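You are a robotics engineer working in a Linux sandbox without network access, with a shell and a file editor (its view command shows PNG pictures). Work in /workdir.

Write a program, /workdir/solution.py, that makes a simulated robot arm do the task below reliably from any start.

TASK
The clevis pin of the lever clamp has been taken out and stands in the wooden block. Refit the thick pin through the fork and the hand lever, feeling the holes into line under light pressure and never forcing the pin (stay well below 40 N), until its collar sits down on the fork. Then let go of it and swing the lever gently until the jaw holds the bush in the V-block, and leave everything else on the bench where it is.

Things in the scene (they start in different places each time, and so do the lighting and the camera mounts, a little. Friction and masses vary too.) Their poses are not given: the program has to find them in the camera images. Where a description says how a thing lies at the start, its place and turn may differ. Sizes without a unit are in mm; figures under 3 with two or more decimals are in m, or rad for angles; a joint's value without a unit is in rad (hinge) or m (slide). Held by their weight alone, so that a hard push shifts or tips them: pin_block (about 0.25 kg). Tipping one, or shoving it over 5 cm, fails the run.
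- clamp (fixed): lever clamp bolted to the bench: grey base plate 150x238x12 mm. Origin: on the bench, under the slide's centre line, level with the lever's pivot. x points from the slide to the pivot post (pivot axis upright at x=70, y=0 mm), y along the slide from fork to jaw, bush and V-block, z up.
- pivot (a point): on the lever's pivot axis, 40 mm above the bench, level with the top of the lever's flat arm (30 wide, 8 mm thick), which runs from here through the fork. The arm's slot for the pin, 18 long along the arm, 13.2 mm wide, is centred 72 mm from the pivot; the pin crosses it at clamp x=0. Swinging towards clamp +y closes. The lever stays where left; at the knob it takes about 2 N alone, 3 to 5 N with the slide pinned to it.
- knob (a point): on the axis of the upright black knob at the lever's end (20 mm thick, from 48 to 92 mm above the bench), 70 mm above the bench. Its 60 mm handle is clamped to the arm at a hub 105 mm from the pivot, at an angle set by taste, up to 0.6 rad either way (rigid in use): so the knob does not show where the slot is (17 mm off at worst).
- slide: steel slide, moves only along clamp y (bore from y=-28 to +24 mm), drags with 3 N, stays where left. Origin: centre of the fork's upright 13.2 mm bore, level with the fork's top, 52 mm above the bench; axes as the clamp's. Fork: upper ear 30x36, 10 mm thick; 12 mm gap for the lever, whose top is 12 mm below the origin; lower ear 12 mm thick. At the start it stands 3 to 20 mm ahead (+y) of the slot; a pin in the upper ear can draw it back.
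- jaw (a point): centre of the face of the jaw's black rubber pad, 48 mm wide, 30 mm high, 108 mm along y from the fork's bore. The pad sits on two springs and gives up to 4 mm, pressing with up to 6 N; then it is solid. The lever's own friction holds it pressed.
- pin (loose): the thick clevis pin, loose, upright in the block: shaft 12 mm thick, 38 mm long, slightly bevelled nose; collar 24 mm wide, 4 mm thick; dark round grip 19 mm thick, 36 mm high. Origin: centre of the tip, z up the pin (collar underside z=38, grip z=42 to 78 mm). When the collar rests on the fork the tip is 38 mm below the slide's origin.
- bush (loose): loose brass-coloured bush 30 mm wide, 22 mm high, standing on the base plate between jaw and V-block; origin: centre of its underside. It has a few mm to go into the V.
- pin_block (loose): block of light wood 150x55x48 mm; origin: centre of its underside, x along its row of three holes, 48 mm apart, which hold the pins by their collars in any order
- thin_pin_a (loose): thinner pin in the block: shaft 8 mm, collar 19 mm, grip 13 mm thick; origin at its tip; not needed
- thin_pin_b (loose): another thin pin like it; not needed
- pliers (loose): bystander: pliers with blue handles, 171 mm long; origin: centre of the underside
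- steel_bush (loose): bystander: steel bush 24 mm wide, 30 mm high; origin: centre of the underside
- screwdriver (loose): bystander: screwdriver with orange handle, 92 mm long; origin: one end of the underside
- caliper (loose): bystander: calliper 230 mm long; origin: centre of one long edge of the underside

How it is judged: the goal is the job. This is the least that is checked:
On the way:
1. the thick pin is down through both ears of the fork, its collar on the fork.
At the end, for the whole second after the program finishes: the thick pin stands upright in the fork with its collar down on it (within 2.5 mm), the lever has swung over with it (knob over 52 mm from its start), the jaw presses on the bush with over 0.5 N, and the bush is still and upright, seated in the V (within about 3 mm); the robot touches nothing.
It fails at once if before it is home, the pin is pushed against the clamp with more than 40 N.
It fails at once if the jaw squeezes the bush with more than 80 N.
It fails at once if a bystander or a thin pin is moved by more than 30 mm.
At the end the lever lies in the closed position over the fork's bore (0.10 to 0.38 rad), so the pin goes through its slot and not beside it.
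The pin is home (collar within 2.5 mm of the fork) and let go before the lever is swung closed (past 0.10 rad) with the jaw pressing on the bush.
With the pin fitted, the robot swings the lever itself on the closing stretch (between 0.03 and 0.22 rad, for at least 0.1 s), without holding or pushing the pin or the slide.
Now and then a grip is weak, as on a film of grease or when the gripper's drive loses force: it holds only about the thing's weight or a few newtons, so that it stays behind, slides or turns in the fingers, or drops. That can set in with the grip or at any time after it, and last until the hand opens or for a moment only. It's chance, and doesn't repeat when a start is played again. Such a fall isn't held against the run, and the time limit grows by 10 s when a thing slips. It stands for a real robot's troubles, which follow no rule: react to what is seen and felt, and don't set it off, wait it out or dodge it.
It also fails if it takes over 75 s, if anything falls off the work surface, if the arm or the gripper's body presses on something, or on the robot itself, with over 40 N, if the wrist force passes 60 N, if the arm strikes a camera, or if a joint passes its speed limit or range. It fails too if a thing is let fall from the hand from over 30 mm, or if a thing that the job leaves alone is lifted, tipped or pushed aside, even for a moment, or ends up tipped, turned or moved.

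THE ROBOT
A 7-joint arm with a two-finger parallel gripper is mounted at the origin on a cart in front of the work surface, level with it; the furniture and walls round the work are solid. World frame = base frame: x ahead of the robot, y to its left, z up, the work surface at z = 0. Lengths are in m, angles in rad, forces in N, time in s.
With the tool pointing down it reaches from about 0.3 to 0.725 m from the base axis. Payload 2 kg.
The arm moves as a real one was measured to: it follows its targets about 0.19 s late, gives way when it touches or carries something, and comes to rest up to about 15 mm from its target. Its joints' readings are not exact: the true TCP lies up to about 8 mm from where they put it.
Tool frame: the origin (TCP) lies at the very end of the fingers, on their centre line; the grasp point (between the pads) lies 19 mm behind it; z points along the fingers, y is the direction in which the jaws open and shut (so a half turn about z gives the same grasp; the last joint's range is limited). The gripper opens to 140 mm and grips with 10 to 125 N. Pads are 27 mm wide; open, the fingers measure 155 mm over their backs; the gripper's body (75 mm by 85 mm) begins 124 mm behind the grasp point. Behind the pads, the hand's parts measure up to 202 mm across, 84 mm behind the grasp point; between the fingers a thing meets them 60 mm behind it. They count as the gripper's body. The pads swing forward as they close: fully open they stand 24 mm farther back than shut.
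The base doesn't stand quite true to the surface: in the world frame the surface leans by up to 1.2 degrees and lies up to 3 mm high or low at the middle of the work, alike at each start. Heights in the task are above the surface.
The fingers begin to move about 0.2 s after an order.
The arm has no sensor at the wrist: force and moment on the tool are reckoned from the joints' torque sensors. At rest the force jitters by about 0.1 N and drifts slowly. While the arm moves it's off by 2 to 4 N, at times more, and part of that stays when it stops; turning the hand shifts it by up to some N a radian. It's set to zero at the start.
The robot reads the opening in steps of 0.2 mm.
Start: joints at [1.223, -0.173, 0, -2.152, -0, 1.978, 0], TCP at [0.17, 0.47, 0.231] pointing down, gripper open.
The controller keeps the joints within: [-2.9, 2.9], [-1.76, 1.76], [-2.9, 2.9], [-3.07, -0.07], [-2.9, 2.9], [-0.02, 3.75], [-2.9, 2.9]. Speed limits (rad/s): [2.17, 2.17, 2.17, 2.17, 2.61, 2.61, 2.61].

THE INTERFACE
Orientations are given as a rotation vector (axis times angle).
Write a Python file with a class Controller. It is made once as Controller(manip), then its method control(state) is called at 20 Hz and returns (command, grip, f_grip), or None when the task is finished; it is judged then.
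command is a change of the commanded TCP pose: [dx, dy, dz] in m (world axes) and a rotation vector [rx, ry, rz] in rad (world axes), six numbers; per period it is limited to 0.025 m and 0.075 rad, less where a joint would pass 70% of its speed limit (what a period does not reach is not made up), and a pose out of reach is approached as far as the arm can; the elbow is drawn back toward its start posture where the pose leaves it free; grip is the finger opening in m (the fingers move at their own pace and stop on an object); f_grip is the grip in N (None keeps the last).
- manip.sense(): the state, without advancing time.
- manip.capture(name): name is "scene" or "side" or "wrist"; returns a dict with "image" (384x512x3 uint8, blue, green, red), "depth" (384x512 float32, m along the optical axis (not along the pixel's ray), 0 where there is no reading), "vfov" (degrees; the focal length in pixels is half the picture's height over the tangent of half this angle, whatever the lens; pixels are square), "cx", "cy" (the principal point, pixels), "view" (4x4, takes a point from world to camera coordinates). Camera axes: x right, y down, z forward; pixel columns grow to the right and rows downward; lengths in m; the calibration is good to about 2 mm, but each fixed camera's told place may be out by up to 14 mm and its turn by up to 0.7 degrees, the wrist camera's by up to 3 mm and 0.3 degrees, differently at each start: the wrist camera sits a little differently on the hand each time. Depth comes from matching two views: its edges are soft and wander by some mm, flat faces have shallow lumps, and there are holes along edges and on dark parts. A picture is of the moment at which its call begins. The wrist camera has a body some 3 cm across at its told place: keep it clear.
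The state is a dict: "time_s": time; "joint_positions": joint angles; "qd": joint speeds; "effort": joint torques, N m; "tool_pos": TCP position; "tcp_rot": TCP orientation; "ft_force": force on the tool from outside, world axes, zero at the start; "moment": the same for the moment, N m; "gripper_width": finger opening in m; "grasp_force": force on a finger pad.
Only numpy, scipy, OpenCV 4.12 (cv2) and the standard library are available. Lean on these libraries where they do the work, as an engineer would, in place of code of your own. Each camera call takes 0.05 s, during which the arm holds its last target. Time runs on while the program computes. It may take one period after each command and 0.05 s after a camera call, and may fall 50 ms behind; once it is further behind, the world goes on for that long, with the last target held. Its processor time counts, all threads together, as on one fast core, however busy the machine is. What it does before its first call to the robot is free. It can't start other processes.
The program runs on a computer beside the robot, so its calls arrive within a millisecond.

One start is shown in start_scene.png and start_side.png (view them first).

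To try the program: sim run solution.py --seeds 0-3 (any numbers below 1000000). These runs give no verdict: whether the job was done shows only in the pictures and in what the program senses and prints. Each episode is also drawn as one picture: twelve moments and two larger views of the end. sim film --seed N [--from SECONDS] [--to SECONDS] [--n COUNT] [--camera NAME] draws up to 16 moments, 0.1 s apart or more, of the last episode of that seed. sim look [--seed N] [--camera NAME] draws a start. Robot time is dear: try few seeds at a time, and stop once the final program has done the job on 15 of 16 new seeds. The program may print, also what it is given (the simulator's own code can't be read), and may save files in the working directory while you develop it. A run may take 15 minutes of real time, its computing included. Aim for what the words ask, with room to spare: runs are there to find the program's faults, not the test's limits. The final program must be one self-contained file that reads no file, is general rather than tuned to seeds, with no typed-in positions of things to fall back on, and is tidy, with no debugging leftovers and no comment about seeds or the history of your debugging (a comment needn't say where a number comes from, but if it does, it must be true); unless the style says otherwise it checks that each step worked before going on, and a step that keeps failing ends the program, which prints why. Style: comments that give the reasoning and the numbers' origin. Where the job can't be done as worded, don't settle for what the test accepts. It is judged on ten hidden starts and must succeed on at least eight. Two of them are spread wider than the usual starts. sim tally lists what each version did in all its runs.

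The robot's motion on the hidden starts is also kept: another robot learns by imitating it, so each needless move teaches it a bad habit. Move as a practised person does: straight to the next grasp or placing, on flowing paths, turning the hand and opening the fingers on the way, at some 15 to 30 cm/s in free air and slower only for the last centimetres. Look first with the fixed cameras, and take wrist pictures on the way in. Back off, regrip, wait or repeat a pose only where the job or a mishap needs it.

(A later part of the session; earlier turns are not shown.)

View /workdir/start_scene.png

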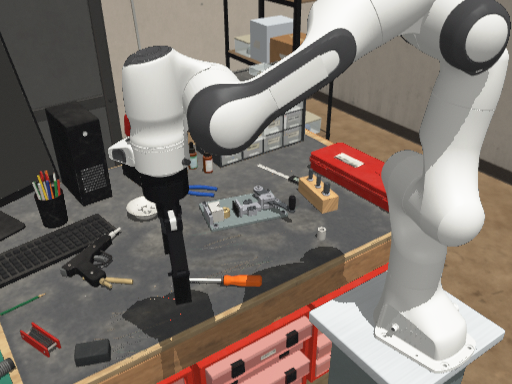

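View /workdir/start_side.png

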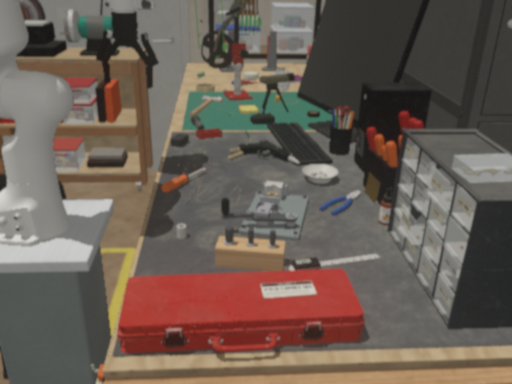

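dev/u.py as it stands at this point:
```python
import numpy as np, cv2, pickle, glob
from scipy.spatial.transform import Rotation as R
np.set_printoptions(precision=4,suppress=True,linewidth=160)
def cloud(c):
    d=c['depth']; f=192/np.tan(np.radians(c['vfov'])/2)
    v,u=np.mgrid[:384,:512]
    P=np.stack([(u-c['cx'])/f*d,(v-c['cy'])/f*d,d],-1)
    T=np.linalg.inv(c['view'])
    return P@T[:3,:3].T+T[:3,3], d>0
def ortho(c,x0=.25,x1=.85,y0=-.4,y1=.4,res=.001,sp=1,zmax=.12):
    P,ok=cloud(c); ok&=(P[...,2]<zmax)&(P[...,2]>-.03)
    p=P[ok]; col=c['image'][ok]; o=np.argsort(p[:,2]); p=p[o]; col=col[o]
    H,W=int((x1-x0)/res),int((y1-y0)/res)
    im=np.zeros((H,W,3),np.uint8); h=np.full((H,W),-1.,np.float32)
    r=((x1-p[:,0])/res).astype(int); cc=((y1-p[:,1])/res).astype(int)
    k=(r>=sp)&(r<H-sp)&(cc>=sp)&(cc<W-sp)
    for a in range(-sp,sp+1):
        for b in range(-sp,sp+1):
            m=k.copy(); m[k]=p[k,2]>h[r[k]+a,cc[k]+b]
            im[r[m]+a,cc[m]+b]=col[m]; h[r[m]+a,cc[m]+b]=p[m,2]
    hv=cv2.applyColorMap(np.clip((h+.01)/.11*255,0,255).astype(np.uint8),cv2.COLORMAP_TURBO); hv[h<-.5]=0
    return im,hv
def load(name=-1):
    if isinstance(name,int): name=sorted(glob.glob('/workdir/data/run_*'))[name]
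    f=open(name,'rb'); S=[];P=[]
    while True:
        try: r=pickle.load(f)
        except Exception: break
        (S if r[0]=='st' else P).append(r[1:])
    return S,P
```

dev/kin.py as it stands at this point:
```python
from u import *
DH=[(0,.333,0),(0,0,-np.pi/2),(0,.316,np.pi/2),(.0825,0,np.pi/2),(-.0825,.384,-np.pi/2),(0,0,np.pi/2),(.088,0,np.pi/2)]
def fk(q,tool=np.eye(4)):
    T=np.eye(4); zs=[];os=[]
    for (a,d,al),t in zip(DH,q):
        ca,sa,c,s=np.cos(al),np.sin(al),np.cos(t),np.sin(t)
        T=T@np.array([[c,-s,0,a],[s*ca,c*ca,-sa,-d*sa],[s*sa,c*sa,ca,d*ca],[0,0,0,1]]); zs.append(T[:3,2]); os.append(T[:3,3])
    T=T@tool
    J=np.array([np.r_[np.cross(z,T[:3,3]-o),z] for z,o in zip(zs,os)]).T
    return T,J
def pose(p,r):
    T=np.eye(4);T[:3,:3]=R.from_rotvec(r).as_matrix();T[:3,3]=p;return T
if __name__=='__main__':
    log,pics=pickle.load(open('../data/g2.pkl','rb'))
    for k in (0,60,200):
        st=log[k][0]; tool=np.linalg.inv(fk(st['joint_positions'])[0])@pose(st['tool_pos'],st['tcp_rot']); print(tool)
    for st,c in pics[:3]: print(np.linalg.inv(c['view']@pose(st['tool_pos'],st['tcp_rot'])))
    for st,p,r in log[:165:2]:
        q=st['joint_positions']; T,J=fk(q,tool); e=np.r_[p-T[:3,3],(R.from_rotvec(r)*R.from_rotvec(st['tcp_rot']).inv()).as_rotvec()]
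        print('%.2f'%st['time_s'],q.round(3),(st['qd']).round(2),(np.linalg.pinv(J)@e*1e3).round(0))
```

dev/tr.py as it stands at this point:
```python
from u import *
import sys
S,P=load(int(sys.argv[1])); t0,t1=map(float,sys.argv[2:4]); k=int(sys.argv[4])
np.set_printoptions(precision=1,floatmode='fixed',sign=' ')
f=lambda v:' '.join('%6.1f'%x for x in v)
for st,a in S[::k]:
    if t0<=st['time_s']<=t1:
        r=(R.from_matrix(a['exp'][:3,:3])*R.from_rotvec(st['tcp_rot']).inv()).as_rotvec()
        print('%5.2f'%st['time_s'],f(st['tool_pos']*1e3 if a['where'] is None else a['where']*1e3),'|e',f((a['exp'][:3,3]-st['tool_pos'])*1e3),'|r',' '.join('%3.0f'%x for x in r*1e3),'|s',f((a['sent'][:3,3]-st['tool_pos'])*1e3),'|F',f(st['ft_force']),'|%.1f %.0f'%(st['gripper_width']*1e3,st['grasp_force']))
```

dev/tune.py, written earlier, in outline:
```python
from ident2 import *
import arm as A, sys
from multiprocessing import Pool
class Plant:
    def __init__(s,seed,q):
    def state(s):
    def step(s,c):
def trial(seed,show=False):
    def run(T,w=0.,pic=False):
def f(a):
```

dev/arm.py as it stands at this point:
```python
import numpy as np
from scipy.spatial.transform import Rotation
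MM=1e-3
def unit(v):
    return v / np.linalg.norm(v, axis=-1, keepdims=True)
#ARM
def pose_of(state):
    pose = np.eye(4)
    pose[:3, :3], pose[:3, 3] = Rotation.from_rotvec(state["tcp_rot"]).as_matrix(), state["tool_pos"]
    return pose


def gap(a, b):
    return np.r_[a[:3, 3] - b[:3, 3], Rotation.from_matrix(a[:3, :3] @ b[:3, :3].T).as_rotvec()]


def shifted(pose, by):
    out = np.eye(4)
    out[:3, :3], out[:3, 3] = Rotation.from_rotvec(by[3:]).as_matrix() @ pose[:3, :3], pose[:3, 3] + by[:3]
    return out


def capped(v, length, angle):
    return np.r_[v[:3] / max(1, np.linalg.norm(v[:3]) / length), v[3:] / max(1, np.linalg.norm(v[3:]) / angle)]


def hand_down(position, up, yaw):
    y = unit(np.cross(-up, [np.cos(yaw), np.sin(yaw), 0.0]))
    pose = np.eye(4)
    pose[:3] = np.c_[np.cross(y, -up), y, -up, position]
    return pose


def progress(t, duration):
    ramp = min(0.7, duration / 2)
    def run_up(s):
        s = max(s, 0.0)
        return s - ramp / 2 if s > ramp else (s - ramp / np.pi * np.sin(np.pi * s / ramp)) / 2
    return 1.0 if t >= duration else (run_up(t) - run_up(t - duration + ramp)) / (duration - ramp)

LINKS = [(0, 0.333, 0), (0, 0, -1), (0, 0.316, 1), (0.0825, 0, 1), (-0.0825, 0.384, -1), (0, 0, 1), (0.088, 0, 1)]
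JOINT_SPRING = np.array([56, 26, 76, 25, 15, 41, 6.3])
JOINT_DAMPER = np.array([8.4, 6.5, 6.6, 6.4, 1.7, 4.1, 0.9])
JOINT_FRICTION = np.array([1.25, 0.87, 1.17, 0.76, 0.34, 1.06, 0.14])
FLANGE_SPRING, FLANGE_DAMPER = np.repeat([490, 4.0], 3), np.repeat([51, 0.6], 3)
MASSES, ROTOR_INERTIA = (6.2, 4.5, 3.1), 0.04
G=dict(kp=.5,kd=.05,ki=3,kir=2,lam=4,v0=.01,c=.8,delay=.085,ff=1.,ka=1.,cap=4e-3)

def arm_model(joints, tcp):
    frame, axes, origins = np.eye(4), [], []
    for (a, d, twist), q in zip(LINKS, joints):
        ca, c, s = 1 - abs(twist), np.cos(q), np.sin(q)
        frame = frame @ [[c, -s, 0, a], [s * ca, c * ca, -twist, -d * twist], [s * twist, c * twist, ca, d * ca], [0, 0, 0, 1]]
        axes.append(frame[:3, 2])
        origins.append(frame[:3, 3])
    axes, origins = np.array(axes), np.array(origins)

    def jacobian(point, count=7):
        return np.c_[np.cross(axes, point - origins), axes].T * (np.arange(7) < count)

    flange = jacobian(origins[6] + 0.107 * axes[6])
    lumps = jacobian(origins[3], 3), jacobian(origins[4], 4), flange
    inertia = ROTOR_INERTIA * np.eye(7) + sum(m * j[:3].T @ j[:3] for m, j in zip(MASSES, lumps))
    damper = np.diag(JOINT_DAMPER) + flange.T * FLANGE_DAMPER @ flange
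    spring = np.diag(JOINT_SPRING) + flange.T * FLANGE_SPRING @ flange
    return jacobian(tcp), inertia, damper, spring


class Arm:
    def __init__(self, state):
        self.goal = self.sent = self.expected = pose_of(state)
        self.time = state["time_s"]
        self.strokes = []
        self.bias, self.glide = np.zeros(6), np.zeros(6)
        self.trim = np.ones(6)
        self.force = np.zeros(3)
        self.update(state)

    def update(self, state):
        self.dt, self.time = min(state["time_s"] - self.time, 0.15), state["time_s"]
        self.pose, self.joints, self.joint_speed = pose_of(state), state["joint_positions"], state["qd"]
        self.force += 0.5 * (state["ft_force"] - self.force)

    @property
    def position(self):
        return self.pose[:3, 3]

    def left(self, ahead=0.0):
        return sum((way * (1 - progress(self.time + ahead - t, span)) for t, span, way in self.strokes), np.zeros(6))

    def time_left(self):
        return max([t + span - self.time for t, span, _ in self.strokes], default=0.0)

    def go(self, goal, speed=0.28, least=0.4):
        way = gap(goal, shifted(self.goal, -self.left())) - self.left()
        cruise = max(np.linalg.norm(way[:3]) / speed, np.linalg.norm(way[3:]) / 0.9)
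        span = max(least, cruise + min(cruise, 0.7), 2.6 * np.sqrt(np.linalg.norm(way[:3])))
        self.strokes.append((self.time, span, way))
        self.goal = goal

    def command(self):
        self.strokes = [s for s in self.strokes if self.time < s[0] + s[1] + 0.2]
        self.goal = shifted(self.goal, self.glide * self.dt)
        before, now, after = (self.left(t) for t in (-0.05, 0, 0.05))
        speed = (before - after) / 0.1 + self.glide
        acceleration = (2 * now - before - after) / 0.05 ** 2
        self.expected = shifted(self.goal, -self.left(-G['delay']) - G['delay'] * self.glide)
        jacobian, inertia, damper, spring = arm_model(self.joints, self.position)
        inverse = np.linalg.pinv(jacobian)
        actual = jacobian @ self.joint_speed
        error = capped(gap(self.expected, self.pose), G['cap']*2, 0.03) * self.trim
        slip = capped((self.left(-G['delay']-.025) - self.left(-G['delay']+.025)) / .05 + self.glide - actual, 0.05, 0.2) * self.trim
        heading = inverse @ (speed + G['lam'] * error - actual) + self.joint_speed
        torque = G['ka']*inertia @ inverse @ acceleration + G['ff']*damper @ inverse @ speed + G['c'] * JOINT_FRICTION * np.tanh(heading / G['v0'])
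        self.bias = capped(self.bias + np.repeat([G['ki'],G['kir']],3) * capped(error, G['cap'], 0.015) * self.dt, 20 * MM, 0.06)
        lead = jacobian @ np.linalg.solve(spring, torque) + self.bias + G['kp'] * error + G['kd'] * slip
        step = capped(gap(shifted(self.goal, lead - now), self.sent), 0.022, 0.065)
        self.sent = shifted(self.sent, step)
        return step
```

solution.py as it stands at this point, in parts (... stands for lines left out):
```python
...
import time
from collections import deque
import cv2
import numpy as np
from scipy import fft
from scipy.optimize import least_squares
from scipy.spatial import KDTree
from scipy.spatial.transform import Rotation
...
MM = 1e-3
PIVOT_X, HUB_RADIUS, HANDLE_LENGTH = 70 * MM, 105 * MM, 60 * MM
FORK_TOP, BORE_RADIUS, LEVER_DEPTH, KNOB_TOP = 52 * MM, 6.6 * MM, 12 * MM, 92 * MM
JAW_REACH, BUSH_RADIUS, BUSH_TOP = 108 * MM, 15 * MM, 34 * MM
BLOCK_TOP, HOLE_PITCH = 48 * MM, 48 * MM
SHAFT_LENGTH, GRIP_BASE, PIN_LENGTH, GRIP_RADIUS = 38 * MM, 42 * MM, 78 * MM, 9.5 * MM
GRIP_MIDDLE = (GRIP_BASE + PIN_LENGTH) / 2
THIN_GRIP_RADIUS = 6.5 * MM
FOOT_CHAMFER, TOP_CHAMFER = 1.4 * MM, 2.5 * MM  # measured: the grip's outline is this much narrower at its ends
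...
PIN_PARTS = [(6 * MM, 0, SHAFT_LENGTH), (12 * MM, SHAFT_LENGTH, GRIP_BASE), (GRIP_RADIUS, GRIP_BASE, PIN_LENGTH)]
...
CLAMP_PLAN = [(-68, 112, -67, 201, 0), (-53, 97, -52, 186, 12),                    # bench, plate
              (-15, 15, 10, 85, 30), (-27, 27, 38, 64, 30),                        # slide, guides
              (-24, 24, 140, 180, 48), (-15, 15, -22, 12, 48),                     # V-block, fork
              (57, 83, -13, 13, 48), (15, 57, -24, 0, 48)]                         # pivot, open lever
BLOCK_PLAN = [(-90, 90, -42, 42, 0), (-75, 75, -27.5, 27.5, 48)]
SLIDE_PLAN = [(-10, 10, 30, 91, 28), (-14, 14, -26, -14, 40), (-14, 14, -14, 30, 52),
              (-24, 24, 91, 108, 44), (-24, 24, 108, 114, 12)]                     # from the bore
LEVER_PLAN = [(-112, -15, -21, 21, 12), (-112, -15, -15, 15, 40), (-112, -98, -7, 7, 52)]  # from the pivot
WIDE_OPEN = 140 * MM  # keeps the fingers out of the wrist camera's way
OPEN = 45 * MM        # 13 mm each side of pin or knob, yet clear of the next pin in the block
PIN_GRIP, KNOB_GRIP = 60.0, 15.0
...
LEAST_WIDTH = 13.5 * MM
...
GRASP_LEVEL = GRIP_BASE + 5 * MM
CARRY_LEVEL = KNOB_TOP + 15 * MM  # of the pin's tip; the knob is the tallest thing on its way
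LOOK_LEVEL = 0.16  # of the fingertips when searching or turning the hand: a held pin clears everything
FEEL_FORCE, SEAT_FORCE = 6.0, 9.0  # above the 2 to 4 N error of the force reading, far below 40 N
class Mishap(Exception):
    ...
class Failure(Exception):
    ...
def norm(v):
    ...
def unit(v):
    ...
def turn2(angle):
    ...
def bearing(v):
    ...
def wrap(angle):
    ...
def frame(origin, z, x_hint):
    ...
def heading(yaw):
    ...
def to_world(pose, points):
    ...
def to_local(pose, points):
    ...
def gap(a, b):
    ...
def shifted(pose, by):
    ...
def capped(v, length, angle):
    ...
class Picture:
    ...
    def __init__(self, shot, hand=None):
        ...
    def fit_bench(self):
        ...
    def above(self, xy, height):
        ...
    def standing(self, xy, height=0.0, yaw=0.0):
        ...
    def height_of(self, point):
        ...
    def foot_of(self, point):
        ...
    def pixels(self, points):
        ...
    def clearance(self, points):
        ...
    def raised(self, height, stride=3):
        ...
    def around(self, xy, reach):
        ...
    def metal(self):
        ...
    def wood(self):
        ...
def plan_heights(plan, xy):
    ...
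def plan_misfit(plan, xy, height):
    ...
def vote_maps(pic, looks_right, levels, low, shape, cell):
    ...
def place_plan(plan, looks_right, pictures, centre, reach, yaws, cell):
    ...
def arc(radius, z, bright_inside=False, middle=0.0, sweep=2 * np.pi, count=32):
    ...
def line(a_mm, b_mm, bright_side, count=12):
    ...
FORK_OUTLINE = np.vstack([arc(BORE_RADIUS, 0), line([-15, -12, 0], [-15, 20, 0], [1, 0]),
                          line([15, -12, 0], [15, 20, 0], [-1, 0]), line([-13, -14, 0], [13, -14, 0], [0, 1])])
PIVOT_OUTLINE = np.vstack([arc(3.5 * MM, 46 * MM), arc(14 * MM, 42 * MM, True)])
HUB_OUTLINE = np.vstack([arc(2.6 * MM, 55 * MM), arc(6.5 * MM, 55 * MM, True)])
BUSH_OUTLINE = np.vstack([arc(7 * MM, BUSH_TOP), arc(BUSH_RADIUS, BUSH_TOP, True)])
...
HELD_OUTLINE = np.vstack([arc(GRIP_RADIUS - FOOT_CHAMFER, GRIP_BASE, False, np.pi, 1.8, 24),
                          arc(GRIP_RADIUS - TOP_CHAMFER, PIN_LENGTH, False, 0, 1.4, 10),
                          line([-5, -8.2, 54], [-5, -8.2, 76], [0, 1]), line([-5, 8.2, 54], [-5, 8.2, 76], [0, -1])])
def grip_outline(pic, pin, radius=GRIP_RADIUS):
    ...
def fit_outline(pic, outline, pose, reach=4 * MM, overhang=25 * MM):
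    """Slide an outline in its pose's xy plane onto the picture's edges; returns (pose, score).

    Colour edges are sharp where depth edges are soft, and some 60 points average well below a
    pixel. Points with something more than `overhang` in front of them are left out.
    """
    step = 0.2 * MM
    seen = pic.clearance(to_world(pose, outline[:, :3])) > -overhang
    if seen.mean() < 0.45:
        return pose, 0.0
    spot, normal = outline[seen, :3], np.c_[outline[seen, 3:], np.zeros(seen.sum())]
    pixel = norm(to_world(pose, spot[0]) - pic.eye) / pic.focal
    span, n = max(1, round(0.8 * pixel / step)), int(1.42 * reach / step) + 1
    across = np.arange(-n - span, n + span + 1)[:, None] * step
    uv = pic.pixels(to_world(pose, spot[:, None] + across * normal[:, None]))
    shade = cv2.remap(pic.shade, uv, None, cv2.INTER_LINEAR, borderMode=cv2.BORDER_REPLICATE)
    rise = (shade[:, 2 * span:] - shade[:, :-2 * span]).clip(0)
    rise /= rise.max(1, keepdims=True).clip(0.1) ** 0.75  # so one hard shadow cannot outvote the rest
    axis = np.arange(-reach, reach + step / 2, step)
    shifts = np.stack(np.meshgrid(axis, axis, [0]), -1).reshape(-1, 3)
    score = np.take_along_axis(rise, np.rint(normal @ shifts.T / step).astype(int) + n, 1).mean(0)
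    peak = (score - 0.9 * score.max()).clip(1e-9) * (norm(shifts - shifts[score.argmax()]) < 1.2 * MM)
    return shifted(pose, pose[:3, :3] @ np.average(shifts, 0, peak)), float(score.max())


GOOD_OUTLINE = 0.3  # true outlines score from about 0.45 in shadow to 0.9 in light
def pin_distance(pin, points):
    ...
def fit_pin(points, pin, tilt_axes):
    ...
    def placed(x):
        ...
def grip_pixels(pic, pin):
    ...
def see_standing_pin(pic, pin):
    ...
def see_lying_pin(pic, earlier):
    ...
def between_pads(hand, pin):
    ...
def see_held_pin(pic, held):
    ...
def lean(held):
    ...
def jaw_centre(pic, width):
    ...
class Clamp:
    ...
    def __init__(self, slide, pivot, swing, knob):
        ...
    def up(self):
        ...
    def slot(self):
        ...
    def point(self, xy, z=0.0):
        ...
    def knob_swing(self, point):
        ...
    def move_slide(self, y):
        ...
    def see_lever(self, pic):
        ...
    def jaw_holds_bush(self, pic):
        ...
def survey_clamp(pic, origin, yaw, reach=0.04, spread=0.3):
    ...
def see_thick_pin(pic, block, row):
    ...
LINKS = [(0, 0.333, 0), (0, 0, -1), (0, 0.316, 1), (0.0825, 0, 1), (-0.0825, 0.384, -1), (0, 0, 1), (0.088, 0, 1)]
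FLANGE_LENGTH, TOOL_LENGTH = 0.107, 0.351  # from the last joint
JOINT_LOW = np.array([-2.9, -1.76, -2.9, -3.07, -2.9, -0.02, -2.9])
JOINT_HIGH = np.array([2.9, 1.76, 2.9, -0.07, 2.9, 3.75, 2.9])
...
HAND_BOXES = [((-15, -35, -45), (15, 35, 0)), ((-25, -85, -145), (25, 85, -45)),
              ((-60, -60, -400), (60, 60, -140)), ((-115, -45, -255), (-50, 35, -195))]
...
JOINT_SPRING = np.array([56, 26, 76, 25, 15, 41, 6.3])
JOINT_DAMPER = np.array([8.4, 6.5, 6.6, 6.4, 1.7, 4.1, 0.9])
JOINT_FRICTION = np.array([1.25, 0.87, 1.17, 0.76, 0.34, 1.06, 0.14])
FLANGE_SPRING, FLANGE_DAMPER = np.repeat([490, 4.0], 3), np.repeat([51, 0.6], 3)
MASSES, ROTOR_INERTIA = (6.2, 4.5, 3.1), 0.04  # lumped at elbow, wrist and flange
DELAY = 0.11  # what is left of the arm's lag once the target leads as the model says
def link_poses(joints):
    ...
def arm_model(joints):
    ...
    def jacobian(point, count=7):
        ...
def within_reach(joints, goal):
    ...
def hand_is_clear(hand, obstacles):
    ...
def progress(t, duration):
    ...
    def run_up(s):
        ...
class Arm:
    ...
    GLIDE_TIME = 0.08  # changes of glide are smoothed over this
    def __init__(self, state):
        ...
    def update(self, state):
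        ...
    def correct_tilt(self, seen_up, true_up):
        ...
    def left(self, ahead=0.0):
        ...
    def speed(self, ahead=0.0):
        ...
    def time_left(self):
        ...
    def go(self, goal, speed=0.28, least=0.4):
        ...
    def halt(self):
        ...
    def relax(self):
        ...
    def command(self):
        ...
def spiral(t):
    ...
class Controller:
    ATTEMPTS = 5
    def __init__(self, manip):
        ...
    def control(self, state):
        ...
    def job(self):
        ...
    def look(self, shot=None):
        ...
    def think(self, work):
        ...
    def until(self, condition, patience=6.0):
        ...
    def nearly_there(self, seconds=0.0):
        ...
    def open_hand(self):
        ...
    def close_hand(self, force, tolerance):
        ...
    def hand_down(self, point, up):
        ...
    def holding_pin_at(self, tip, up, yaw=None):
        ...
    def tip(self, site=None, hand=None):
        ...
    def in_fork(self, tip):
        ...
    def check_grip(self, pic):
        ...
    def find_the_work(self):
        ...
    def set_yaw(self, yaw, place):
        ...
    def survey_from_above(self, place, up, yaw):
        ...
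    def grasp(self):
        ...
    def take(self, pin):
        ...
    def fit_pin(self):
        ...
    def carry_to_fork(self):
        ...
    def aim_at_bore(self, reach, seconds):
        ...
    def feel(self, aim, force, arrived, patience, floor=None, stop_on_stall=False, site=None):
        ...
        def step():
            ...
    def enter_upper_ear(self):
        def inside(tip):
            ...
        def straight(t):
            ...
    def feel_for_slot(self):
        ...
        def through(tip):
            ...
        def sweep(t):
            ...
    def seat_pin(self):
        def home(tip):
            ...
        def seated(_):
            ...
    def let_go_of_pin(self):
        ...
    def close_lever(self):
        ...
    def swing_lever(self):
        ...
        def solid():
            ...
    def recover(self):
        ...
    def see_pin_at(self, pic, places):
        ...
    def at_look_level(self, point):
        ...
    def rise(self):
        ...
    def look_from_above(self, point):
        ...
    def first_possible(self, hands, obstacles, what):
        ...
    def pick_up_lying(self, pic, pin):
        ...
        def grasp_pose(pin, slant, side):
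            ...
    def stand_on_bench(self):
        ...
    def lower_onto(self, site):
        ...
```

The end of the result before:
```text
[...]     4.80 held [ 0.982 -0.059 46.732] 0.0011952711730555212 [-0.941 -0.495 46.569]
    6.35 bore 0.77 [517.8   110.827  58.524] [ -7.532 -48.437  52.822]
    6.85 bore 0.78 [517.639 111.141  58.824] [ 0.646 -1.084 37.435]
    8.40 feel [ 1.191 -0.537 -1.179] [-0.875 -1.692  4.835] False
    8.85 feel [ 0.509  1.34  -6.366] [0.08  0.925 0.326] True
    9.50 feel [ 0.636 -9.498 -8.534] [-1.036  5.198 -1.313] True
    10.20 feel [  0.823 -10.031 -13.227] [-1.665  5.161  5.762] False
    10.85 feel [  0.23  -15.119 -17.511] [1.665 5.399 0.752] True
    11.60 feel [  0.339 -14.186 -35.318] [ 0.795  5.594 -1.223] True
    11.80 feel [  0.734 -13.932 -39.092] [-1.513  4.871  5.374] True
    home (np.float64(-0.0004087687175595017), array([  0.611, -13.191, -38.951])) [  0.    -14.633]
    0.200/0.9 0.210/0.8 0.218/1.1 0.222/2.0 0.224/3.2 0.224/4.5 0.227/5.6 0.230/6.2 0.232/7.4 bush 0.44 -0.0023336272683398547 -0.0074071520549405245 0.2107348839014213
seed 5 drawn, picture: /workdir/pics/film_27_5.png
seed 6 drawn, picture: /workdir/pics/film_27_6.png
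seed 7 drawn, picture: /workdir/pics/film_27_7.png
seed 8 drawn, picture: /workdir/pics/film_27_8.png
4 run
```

```bash
cd /workdir/dev; ls ../data/run*; cat > t9.py <<'E'
from u import *
import sys,time; sys.path.insert(0,'..')
from solution import *
from kin import pose
ims=[];ends=[]
for r,xy,yaw,sk in(('b011',[.5412,.064],-.163,[.018,.008]),('c100',[.5391,.0608],-.08,[.019,.004]),('3582',[.5307,.1245],-.157,[.015,.014]),('f735',[.5176,.1111],.137,[.006,.004])):
    S,P=load(glob.glob('../data/run*'+r+'*')[0]); T={s['time_s']:a for s,a in S}; k=0
    for n,st,c in P:
        if n!='wrist': continue
        rp=pose(st['tool_pos'],st['tcp_rot']); hp=shifted(rp,np.r_[0,0,0,sk,0])
        p=Picture({**c,'view':c['view']@rp@np.linalg.inv(hp)},hp); h=T[st['time_s']]['held']
        g=p.standing(p.foot_of(np.r_[xy,.057]),.052,yaw)
        if h is None: continue
        tip=to_local(g,(p.hand@h)[:3,3])
        if tip[2]<-.003 or norm(tip[:2])>.06: continue
        o=FORK_OUTLINE if tip[2]>.02 else np.vstack([arc(.0066,0,False,np.pi,2.,12),line([-15,-12,0],[-15,20,0],[1,0]),line([-13,-14,0],[-2,-14,0],[0,1])])
        f,s=fit_outline(p,o,g,.003,.012 if tip[2]>.02 else .1)
        print('%.2f'%st['time_s'],f[:3,3]*1e3,'%.2f'%s,to_local(f,(p.hand@h)[:3,3])*1e3,p.up@p.hand[:3,:3])
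        if abs(tip[1])<.004 and k<3:
            k+=1
            im=cv2.resize(p.image[170:230,220:280],None,fx=8,fy=8,interpolation=cv2.INTER_CUBIC); im=cv2.convertScaleAbs(im,alpha=1.2)
            for oo,ps,col in((FORK_OUTLINE,f,(0,0,255)),(np.vstack([arc(.006,.004),arc(.012,.038),HELD_OUTLINE]),p.hand@h,(0,200,0))):
                for u in p.pixels(to_world(ps,oo[:,:3])): cv2.circle(im,tuple(int(x) for x in (u-[220,170])*8+4),1,col,-1)
            ims.append(im)
    while len(ims)%4<3: ims.append(ims[0]*0)
    ims.append(cv2.resize(p.image[150:270,300:420],None,fx=4,fy=4,interpolation=cv2.INTER_CUBIC))
cv2.imwrite('../pics/a.png',np.vstack([np.hstack(ims[i:i+4]) for i in range(0,len(ims),4)]))
E
OMP_NUM_THREADS=1 python3 t9.py; python3 tr.py -1 7 11 2
```

View /workdir/pics/a.png

```text
../data/run_224201.pkl
../data/run_225264.pkl
../data/run_225447.pkl
../data/run_225894_b011.pkl
../data/run_225895_3582.pkl
../data/run_225895_c100.pkl
../data/run_225895_f735.pkl
6.93 [541.2138  63.4173  56.2667] 0.80 [ 11.2931 -42.498   52.1973] [ 0.0027 -0.0011 -1.    ]
7.43 [541.2811  64.0971  56.0943] 0.73 [-0.2833 -0.3954 38.2935] [ 0.0029 -0.0002 -1.    ]
8.08 [541.2851  64.4256  55.9765] 0.82 [ 0.3628 -0.2519  8.4964] [ 0.0027 -0.0008 -1.    ]
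8.73 [541.3449  64.5295  55.9345] 0.84 [ 0.5607 -0.3642 -1.9265] [ 0.0033 -0.     -1.    ]
6.88 [539.2121  60.4007  59.8746] 0.85 [ 15.658  -43.2471  51.1675] [ 0.0007 -0.0007 -1.    ]
7.38 [539.1603  60.8807  59.7858] 0.67 [-0.9254 -0.5867 38.5922] [ 0.0002 -0.0013 -1.    ]
8.03 [539.1817  61.4128  59.6578] 0.70 [ 0.3726 -0.6415  8.8887] [ 0.0003 -0.0008 -1.    ]
8.68 [539.1392  61.5729  59.5989] 0.67 [ 0.4852 -0.7753 -2.1331] [ 0.0009 -0.0003 -1.    ]
6.75 [530.794  124.1853  57.1024] 0.77 [  4.4629 -46.5211  50.3682] [ 0.0016  0.001  -1.    ]
7.25 [530.9034 124.5342  57.0768] 0.69 [ 0.3033 -0.0997 39.2424] [-0.0011 -0.0004 -1.    ]
7.90 [531.0599 125.2167  57.1082] 0.75 [-0.0259 -0.2087  9.0602] [-0.0014 -0.0015 -1.    ]
6.35 [517.7427 110.7623  58.5094] 0.88 [ -6.6225 -51.8577  53.1415] [ 0.0004  0.0046 -1.    ]
6.85 [517.6528 111.1635  58.8229] 0.76 [ 0.7849 -1.419  37.1354] [-0.0032  0.0021 -1.    ]
7.50 [517.7024 111.8818  58.6333] 0.75 [ 0.2337 -1.691   8.857 ] [-0.0005  0.0024 -1.    ]
8.15 [517.4375 112.0843  58.5611] 0.68 [ 0.8281 -1.6149 -0.5867] [ 0.0005  0.0025 -1.    ]
 7.05    0.9   -1.5   24.6 |e   -0.6    0.2   -1.5 |r   9   4  -4 |s    3.0    4.4  -12.4 |F   -1.5    5.9   -2.3 |15.9 59
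 7.15    1.2   -1.3   19.5 |e   -1.0    0.6   -2.4 |r   8   7  -4 |s    2.8    4.6   -9.0 |F   -1.5    3.5   -1.1 |15.9 59
 7.25    0.4   -1.1   14.3 |e   -0.4    0.9   -0.6 |r   8   6  -4 |s    4.7    4.7   -4.3 |F   -0.6    2.7   -2.5 |15.9 59
 7.35   -0.5   -1.1   10.7 |e    0.3    1.0    0.9 |r   9   3  -4 |s    5.4    5.1   -2.0 |F   -2.1    2.1   -1.2 |15.9 59
 7.45   -0.0   -1.0    9.1 |e   -0.1    0.9    0.6 |r   9   3  -3 |s    3.5    4.9   -2.5 |F   -1.4    1.8   -0.4 |15.9 59
 7.60    0.7   -0.9    7.9 |e   -0.7    0.7   -0.7 |r   8   4  -3 |s    2.8    5.0   -5.0 |F   -1.1    3.0    1.0 |15.9 59
 7.70    0.1   -0.9    6.9 |e   -0.2    0.8   -1.2 |r   8   4  -3 |s    4.1    5.6   -6.2 |F   -1.8    3.6    0.8 |15.9 59
 7.80   -0.0   -0.9    5.1 |e   -0.1    0.8   -0.8 |r   8   5  -3 |s    4.3    5.7   -5.4 |F   -1.9    3.1    0.9 |15.9 59
 7.90    0.0   -0.8    2.6 |e   -0.1    0.8    0.1 |r   8   4  -2 |s    4.1    5.8   -3.7 |F   -1.0    2.9    0.1 |15.9 59
 8.00    0.1   -0.8    0.5 |e   -0.2    0.7    0.6 |r   8   3  -2 |s    3.2    5.6   -3.4 |F   -1.0    3.0   -0.1 |15.9 59
 8.10    0.5   -0.7   -0.9 |e   -0.6    0.5    0.0 |r   8   4  -2 |s    2.0    5.4   -4.5 |F   -3.0    1.7    5.0 |15.9 59
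 8.25    1.0   -0.6   -1.0 |e   -1.0    0.4   -2.1 |r   7   5  -2 |s    1.1    5.4   -7.7 |F   -2.2    1.4    3.8 |15.9 59
 8.35    1.1   -0.6   -1.1 |e   -1.1    0.4   -3.2 |r   7   6  -2 |s    0.7    5.6   -8.9 |F   -2.3    1.4    5.0 |15.9 59
 8.45    1.2   -0.5   -1.3 |e   -1.3    0.2   -4.0 |r   7   6  -2 |s    1.9    5.7   -9.4 |F   -2.7    1.6    6.4 |15.9 59
 8.55    1.2   -0.4   -1.4 |e   -0.9    0.2   -4.4 |r   7   6  -2 |s    2.3    6.7   -9.5 |F   -2.9    1.5    6.4 |15.9 59
 8.65    1.2   -0.4   -1.4 |e   -0.5    0.5   -4.7 |r   7   6  -1 |s    1.1    7.6   -9.5 |F   -2.7    1.2    6.2 |15.9 59
 8.75    0.9    0.3   -2.9 |e   -0.1    0.3   -3.1 |r   6   6  -0 |s    0.6    6.1   -5.5 |F   -1.7    3.7    1.0 |15.9 59
 8.85    0.0    0.0   -6.4 |e   -0.3    0.4   -0.3 |r   6   5  -1 |s   -1.0    0.2    0.5 |F   -1.0    4.7   -0.3 |15.9 59
 9.00    0.1    0.5   -8.4 |e   -0.4   -2.2    0.8 |r   6   5  -1 |s   -2.7  -11.5    2.8 |F    0.8    4.8   -0.4 |15.9 59
 9.10    0.1   -1.0   -8.5 |e   -0.2   -3.5    0.5 |r   6   5   2 |s   -2.2  -14.5    2.8 |F    1.1    7.1   -0.7 |15.9 59
 9.20    0.2   -2.1   -8.5 |e    0.2   -5.6    0.4 |r   1   4   5 |s   -1.1  -20.6    3.0 |F   -0.1    7.0   -0.5 |15.9 59
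 9.30    0.4   -4.9   -8.5 |e    0.3   -5.9    0.4 |r   1   4   2 |s   -1.8  -18.2    3.1 |F   -1.5    8.7   -0.9 |15.9 59
 9.40    0.5   -7.8   -8.5 |e    0.1   -4.8    0.5 |r   1   4   2 |s   -2.5  -15.4    3.2 |F   -1.3    7.9   -0.9 |15.9 59
 9.60    0.6   -9.7   -8.5 |e   -0.1   -3.6   -0.5 |r   1   4   3 |s    2.1  -13.9   -7.2 |F   -3.4    9.1   -1.9 |15.9 59
 9.70    0.5   -9.8   -8.8 |e    0.0   -3.4   -2.0 |r   1   4   3 |s    2.4  -14.4  -10.8 |F   -2.9    8.8   -0.7 |15.9 59
 9.80    0.5   -9.8  -10.6 |e    0.1   -3.1   -2.3 |r   1   6   3 |s    3.0  -14.9   -9.4 |F   -1.8    7.2    1.1 |15.9 59
 9.90    0.8   -9.9  -13.3 |e   -0.2   -2.9   -2.0 |r   0   8   3 |s    2.5  -15.6   -9.3 |F   -2.0    8.4    7.0 |15.9 60
10.00    0.8  -10.0  -13.2 |e   -0.2   -2.7   -3.8 |r   0   8   3 |s    2.5  -16.5   -9.9 |F   -3.0    8.1    6.1 |15.9 60
10.15    0.8  -10.0  -13.2 |e   -0.3   -2.7   -4.9 |r   0   8   4 |s    2.3  -17.7  -10.6 |F   -3.3    8.3    6.2 |15.9 60
10.25    0.8  -10.0  -13.2 |e   -0.3   -2.6   -5.2 |r   0   8   4 |s    2.3  -18.7  -10.6 |F   -3.3    8.4    6.3 |15.9 60
10.35    0.8  -10.1  -13.2 |e   -0.3   -2.6   -5.4 |r   0   8   4 |s    2.3  -19.9  -10.7 |F   -3.4    8.6    6.3 |15.9 60
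10.45    0.8  -10.2  -13.2 |e   -0.3   -2.7   -5.4 |r   0   8   4 |s    2.3  -21.6  -10.7 |F   -3.4    8.8    6.3 |15.9 60
10.55    0.8  -10.6  -13.2 |e   -0.3   -2.7   -5.4 |r   0   8   3 |s    2.1  -22.2  -11.0 |F   -2.8    8.6    5.3 |15.9 60
10.65    0.8  -11.7  -13.4 |e   -0.4   -2.0   -5.3 |r   0   8   2 |s    1.9  -21.0  -11.0 |F   -2.0    8.5    5.5 |15.9 60
10.75    0.3  -14.0  -15.3 |e   -0.2   -0.3   -3.4 |r   2   5   3 |s    1.5  -16.4   -7.5 |F    1.5    7.3    0.4 |15.9 59
10.95    0.1  -14.9  -18.7 |e   -0.0   -0.3   -2.4 |r   4   3   3 |s    1.5  -16.0  -11.9 |F    0.6    8.5    0.5 |15.9 59
```

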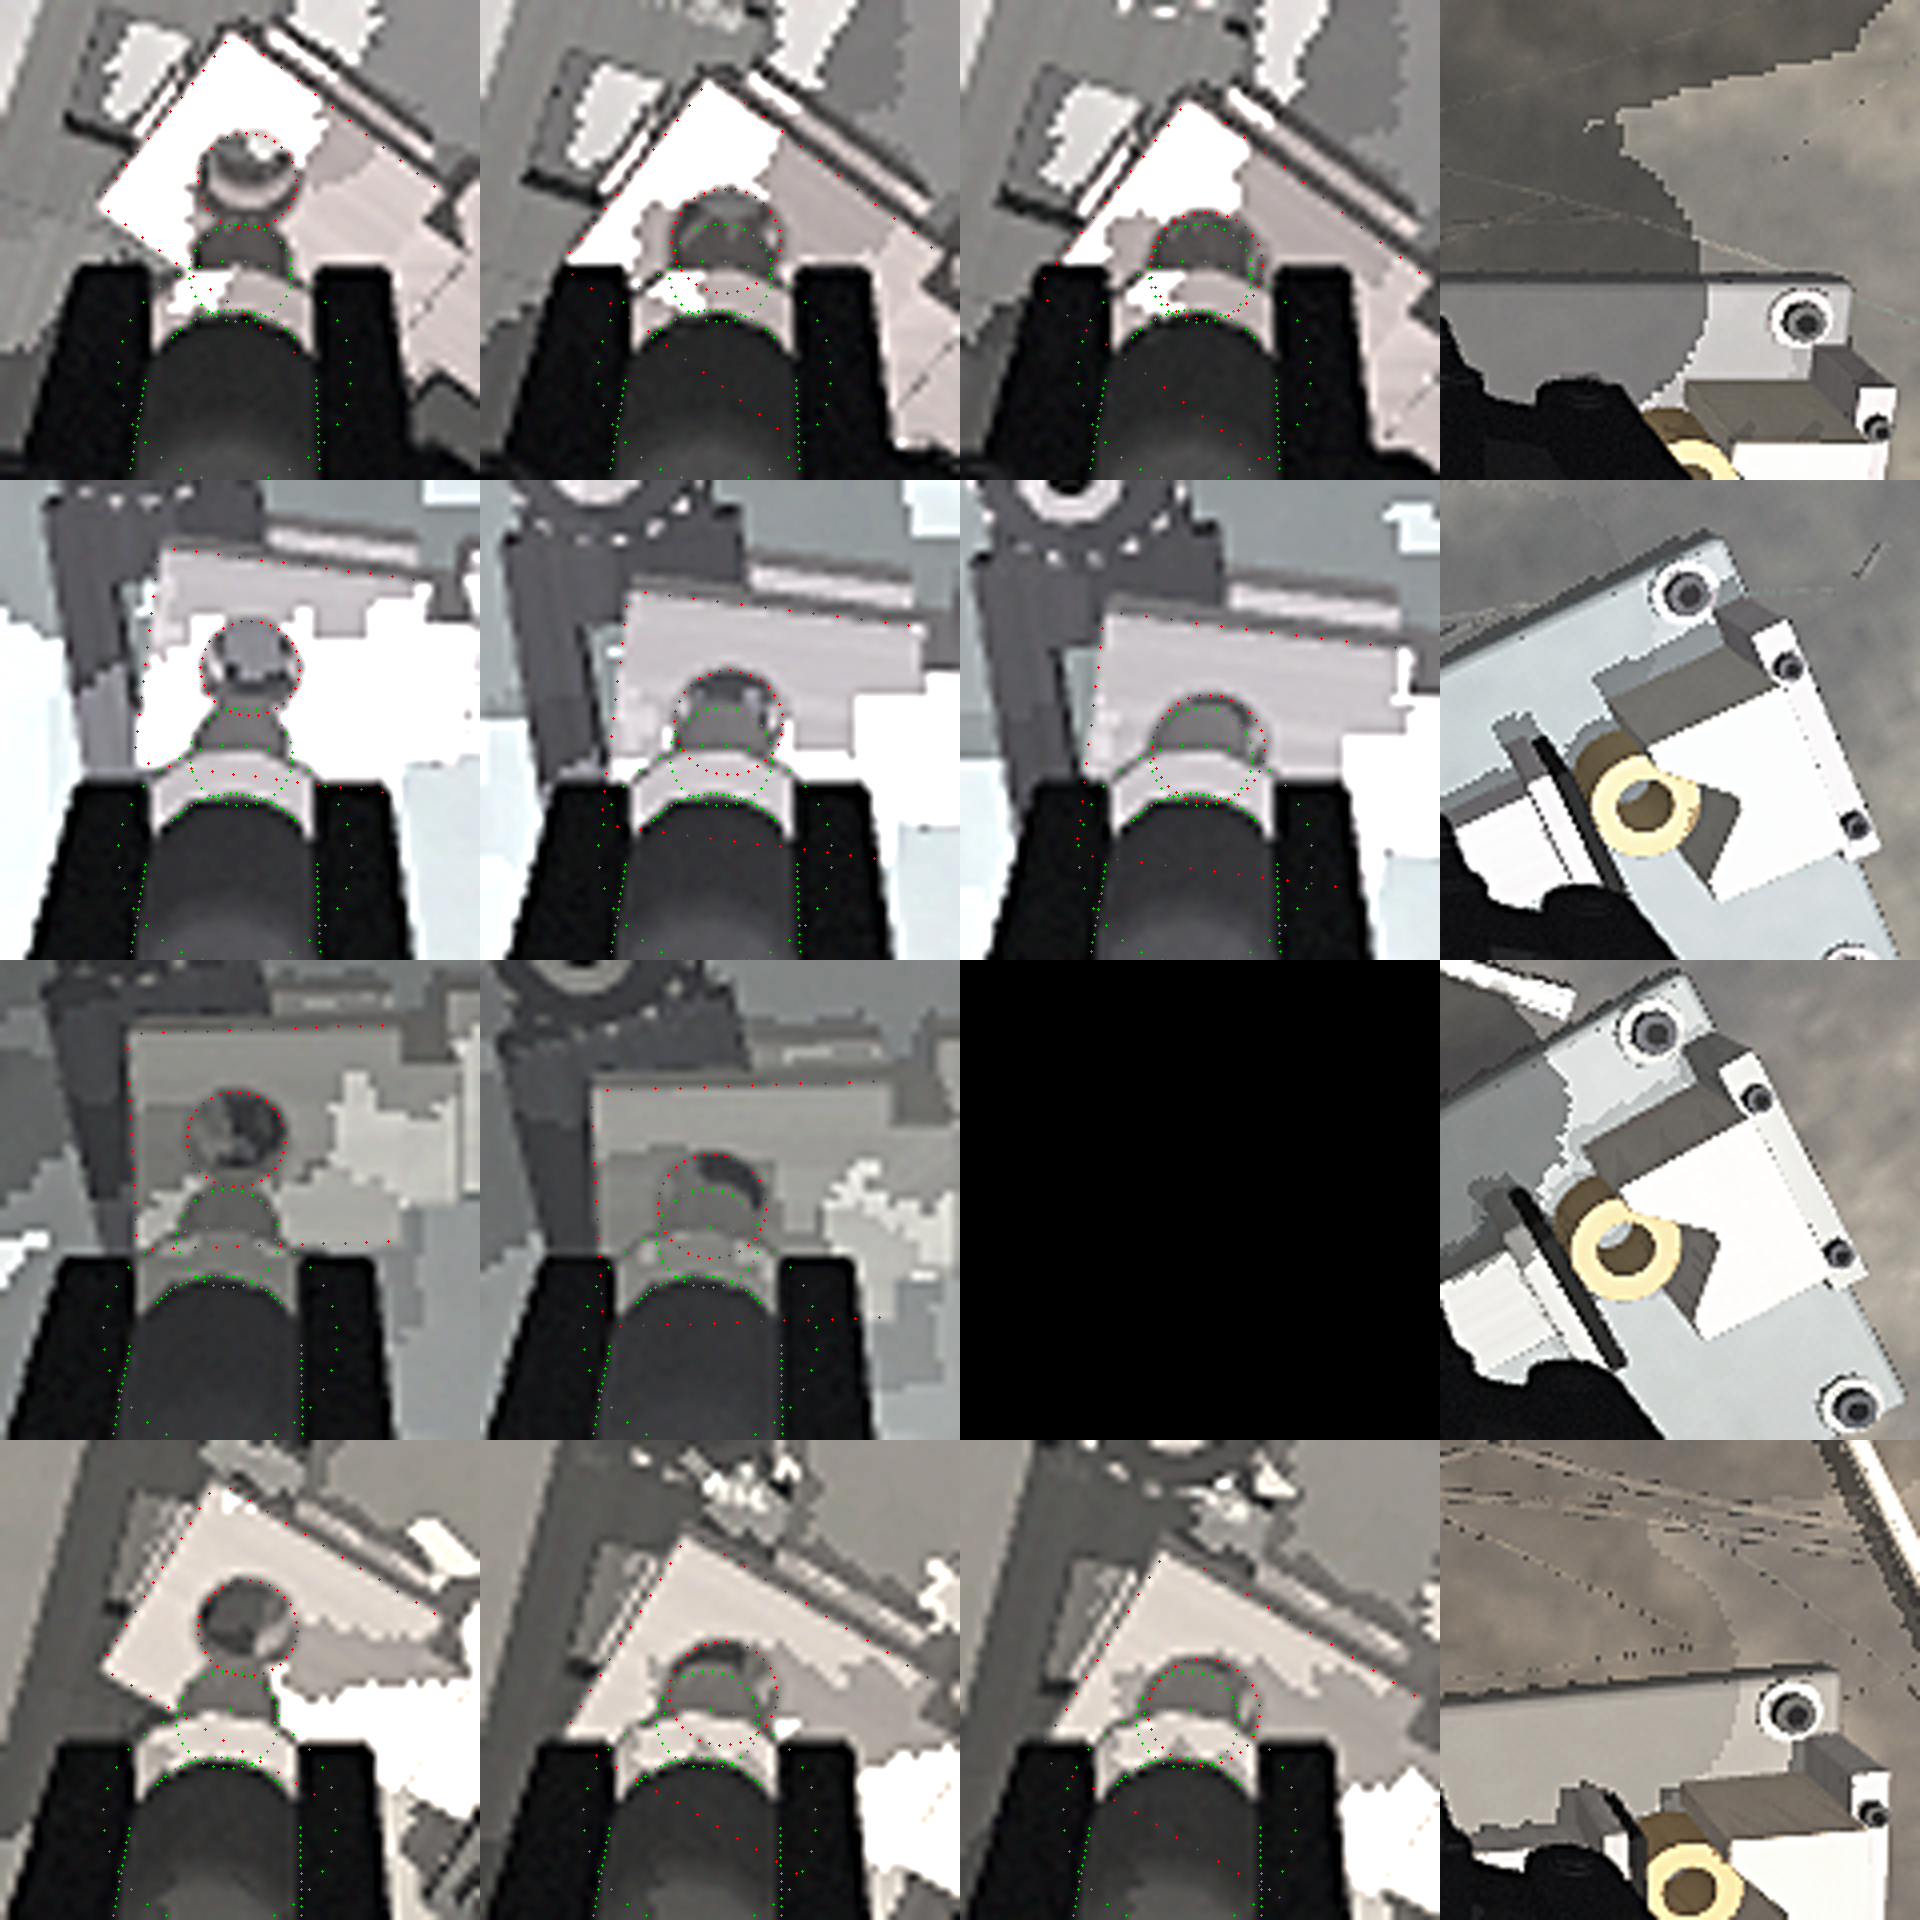

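```bash
cd /workdir/dev; sed -i 's/if seen.mean() < 0.45:/if seen.mean() < 0.3:/' ../solution.py; cat > t11.py <<'E'
from u import *
import sys,time; sys.path.insert(0,'..')
from solution import *
from kin import pose
for r,xy,yaw,sk in(('b011',[.5412,.064],-.163,[.018,.008]),('c100',[.5391,.0608],-.08,[.019,.004]),('3582',[.5307,.1245],-.157,[.015,.014]),('f735',[.5176,.1111],.137,[.006,.004]),('225264',[.5331,.0513],.06,[0,0]),('225447',[.552,.0289],-.243,[0,0])):
    S,P=load(glob.glob('../data/run*'+r+'*')[0]); T={s['time_s']:a for s,a in S}; k=0
    for n,st,c in P:
        if n!='wrist': continue
        rp=pose(st['tool_pos'],st['tcp_rot']); hp=shifted(rp,np.r_[0,0,0,sk,0])
        p=Picture({**c,'view':c['view']@rp@np.linalg.inv(hp)},hp); h=T[st['time_s']]['held']
        g=p.standing(p.foot_of(np.r_[xy,.057]),.052,yaw)
        if h is None: continue
        tip=to_local(g,(p.hand@h)[:3,3])
        if not .003<tip[2]<.02 or norm(tip[:2])>.06: continue
        for oh in (.004,.006,.009,.012):
            f,s=fit_outline(p,FORK_OUTLINE,g,.002,oh); print(r,oh,f[:3,3]*1e3,'%.2f'%s,np.mean(p.clearance(to_world(g,FORK_OUTLINE[:,:3]))>-oh))
    pin=see_standing_pin(p,shifted(g,g[:3,1]*.024-g[:3,2]*.038))
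    if pin is None: print('nopin'); continue
    for r1,r2 in((7,15),(7.5,15),(8,15),(6.5,15)):
        b,s=fit_outline(p,np.vstack([arc(r1*MM,.034),arc(r2*MM,.034,True)]),p.standing(p.foot_of(pin[:3,3]+g[:3,1]*.121)),.007)
        print('  bush',r1,'%.2f'%s,(b[:3,3]-pin[:3,3])@g[:3,:3]*1e3,p.height_of(pin[:3,3]))
E
OMP_NUM_THREADS=1 python3 t11.py
python3 - <<'E'
s=open('arm.py').read()
s=s.replace("G=dict(kp=.5,kd=.05,ki=3,kir=2,lam=4,v0=.01,c=.8,delay=.085,ff=1.,ka=1.,cap=4e-3)","G=dict(kp=.9,kd=.07,ki=3.4,kir=2,lam=4,v0=.025,c=.8,delay=.11,ff=1.1,ka=1,cap=.005,nl=0)")
s=s.replace("capped(error, G['cap'], 0.015) * self.dt","capped(error, G['cap'], 0.015) * self.dt + np.r_[G['nl']*np.tanh(error[:3]/.0005),0,0,0]*self.dt")
open('arm.py','w').write(s)
E
cat > t12.py <<'E'
from tune import *
if __name__=='__main__':
    pool=Pool(4); G=dict(A.G)
    for d in({},dict(nl=.002),dict(nl=.004),dict(lam=10),dict(lam=10,nl=.002),dict(lam=16,nl=.002),dict(kir=3.4),dict(kir=1)):
        print(d,np.array(pool.map(f,[({**G,**d},s) for s in range(16)])).mean(0))
E
OMP_NUM_THREADS=1 python3 t12.py
```

```text
b011 0.004 [541.3081  64.5158  55.9766] 0.87 0.5
b011 0.006 [541.3081  64.5158  55.9766] 0.87 0.5
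b011 0.009 [541.2996  64.5363  55.9768] 0.85 0.5294117647058824
b011 0.012 [541.2993  64.5226  55.9767] 0.85 0.5441176470588235
  bush 7 0.00 [  0.     121.     -13.7705] 0.013770493720479586
  bush 7.5 0.00 [  0.     121.     -13.7705] 0.013770493720479586
  bush 8 0.00 [  0.     121.     -13.7705] 0.013770493720479586
  bush 6.5 0.00 [  0.     121.     -13.7705] 0.013770493720479586
c100 0.004 [539.1924  61.4175  59.6578] 0.74 0.45588235294117646
c100 0.006 [539.1924  61.4175  59.6578] 0.74 0.45588235294117646
c100 0.009 [539.1914  61.4113  59.6578] 0.74 0.47058823529411764
c100 0.012 [539.1914  61.4113  59.6578] 0.74 0.47058823529411764
  bush 7 0.70 [ -2.2021 118.727  -13.8716] 0.01387157923229417
  bush 7.5 0.72 [ -2.2208 118.7172 -13.8716] 0.01387157923229417
  bush 8 0.62 [ -2.2888 118.7615 -13.8716] 0.01387157923229417
  bush 6.5 0.55 [ -2.1241 118.8305 -13.8716] 0.01387157923229417
3582 0.004 [531.0692 125.1459  57.1079] 0.73 0.4117647058823529
3582 0.006 [531.0692 125.1459  57.1079] 0.73 0.4117647058823529
3582 0.009 [531.0692 125.1459  57.1079] 0.73 0.4117647058823529
3582 0.012 [531.0652 125.1728  57.108 ] 0.73 0.4264705882352941
  bush 7 0.54 [ -0.32   119.2681 -14.0367] 0.014036727938126648
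  bush 7.5 0.66 [ -0.5285 119.2081 -14.0367] 0.014036727938126648
  bush 8 0.63 [ -0.7362 119.206  -14.0367] 0.014036727938126648
  bush 6.5 0.41 [  0.1927 118.484  -14.0367] 0.014036727938126648
f735 0.004 [517.706  111.926   58.6331] 0.78 0.47058823529411764
f735 0.006 [517.707  111.9267  58.6331] 0.78 0.4852941176470588
f735 0.009 [517.7063 111.931   58.6331] 0.79 0.5
f735 0.012 [517.7039 111.9335  58.6331] 0.76 0.5147058823529411
  bush 7 0.61 [ -4.7919 116.4726 -13.7817] 0.01378171932788433
  bush 7.5 0.59 [ -4.5924 116.2467 -13.7817] 0.01378171932788433
  bush 8 0.54 [ -4.3787 115.8648 -13.7817] 0.01378171932788433
  bush 6.5 0.58 [ -4.9958 116.7547 -13.7817] 0.01378171932788433
225264 0.004 [533.0659  52.4685  58.9375] 0.53 0.5294117647058824
225264 0.006 [533.0659  52.4685  58.9375] 0.53 0.5294117647058824
225264 0.009 [533.0712  52.4115  58.9385] 0.54 0.5441176470588235
225264 0.012 [533.0712  52.4115  58.9385] 0.54 0.5441176470588235
  bush 7 0.55 [ -1.4768 118.9837 -13.7398] 0.013739813705554453
  bush 7.5 0.57 [ -1.509  118.8457 -13.7398] 0.013739813705554453
  bush 8 0.46 [ -1.5336 118.7067 -13.7398] 0.013739813705554453
  bush 6.5 0.44 [ -1.5224 119.4655 -13.7398] 0.013739813705554453
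225447 0.004 [552.1457  30.0574  55.4637] 0.63 0.4411764705882353
225447 0.006 [552.1457  30.0574  55.4637] 0.63 0.4411764705882353
225447 0.009 [552.1459  30.0571  55.4637] 0.62 0.45588235294117646
225447 0.012 [552.1319  30.0185  55.4644] 0.62 0.47058823529411764
  bush 7 0.50 [ -0.2437 118.723  -13.6517] 0.013651701099873934
  bush 7.5 0.59 [ -0.4859 118.6191 -13.6517] 0.013651701099873934
  bush 8 0.53 [ -0.6328 118.6451 -13.6517] 0.013651701099873934
  bush 6.5 0.38 [  0.257  118.4089 -13.6517] 0.013651701099873934
{} [0.2088 4.9281]
{'nl': 0.002} [0.2357 4.8618]
{'nl': 0.004} [0.3103 4.7998]
{'lam': 10} [0.2115 4.9226]
{'lam': 10, 'nl': 0.002} [0.2382 4.7343]
{'lam': 16, 'nl': 0.002} [0.2805 5.4877]
{'kir': 3.4} [0.2153 4.9769]
{'kir': 1} [0.2053 4.884 ]
```

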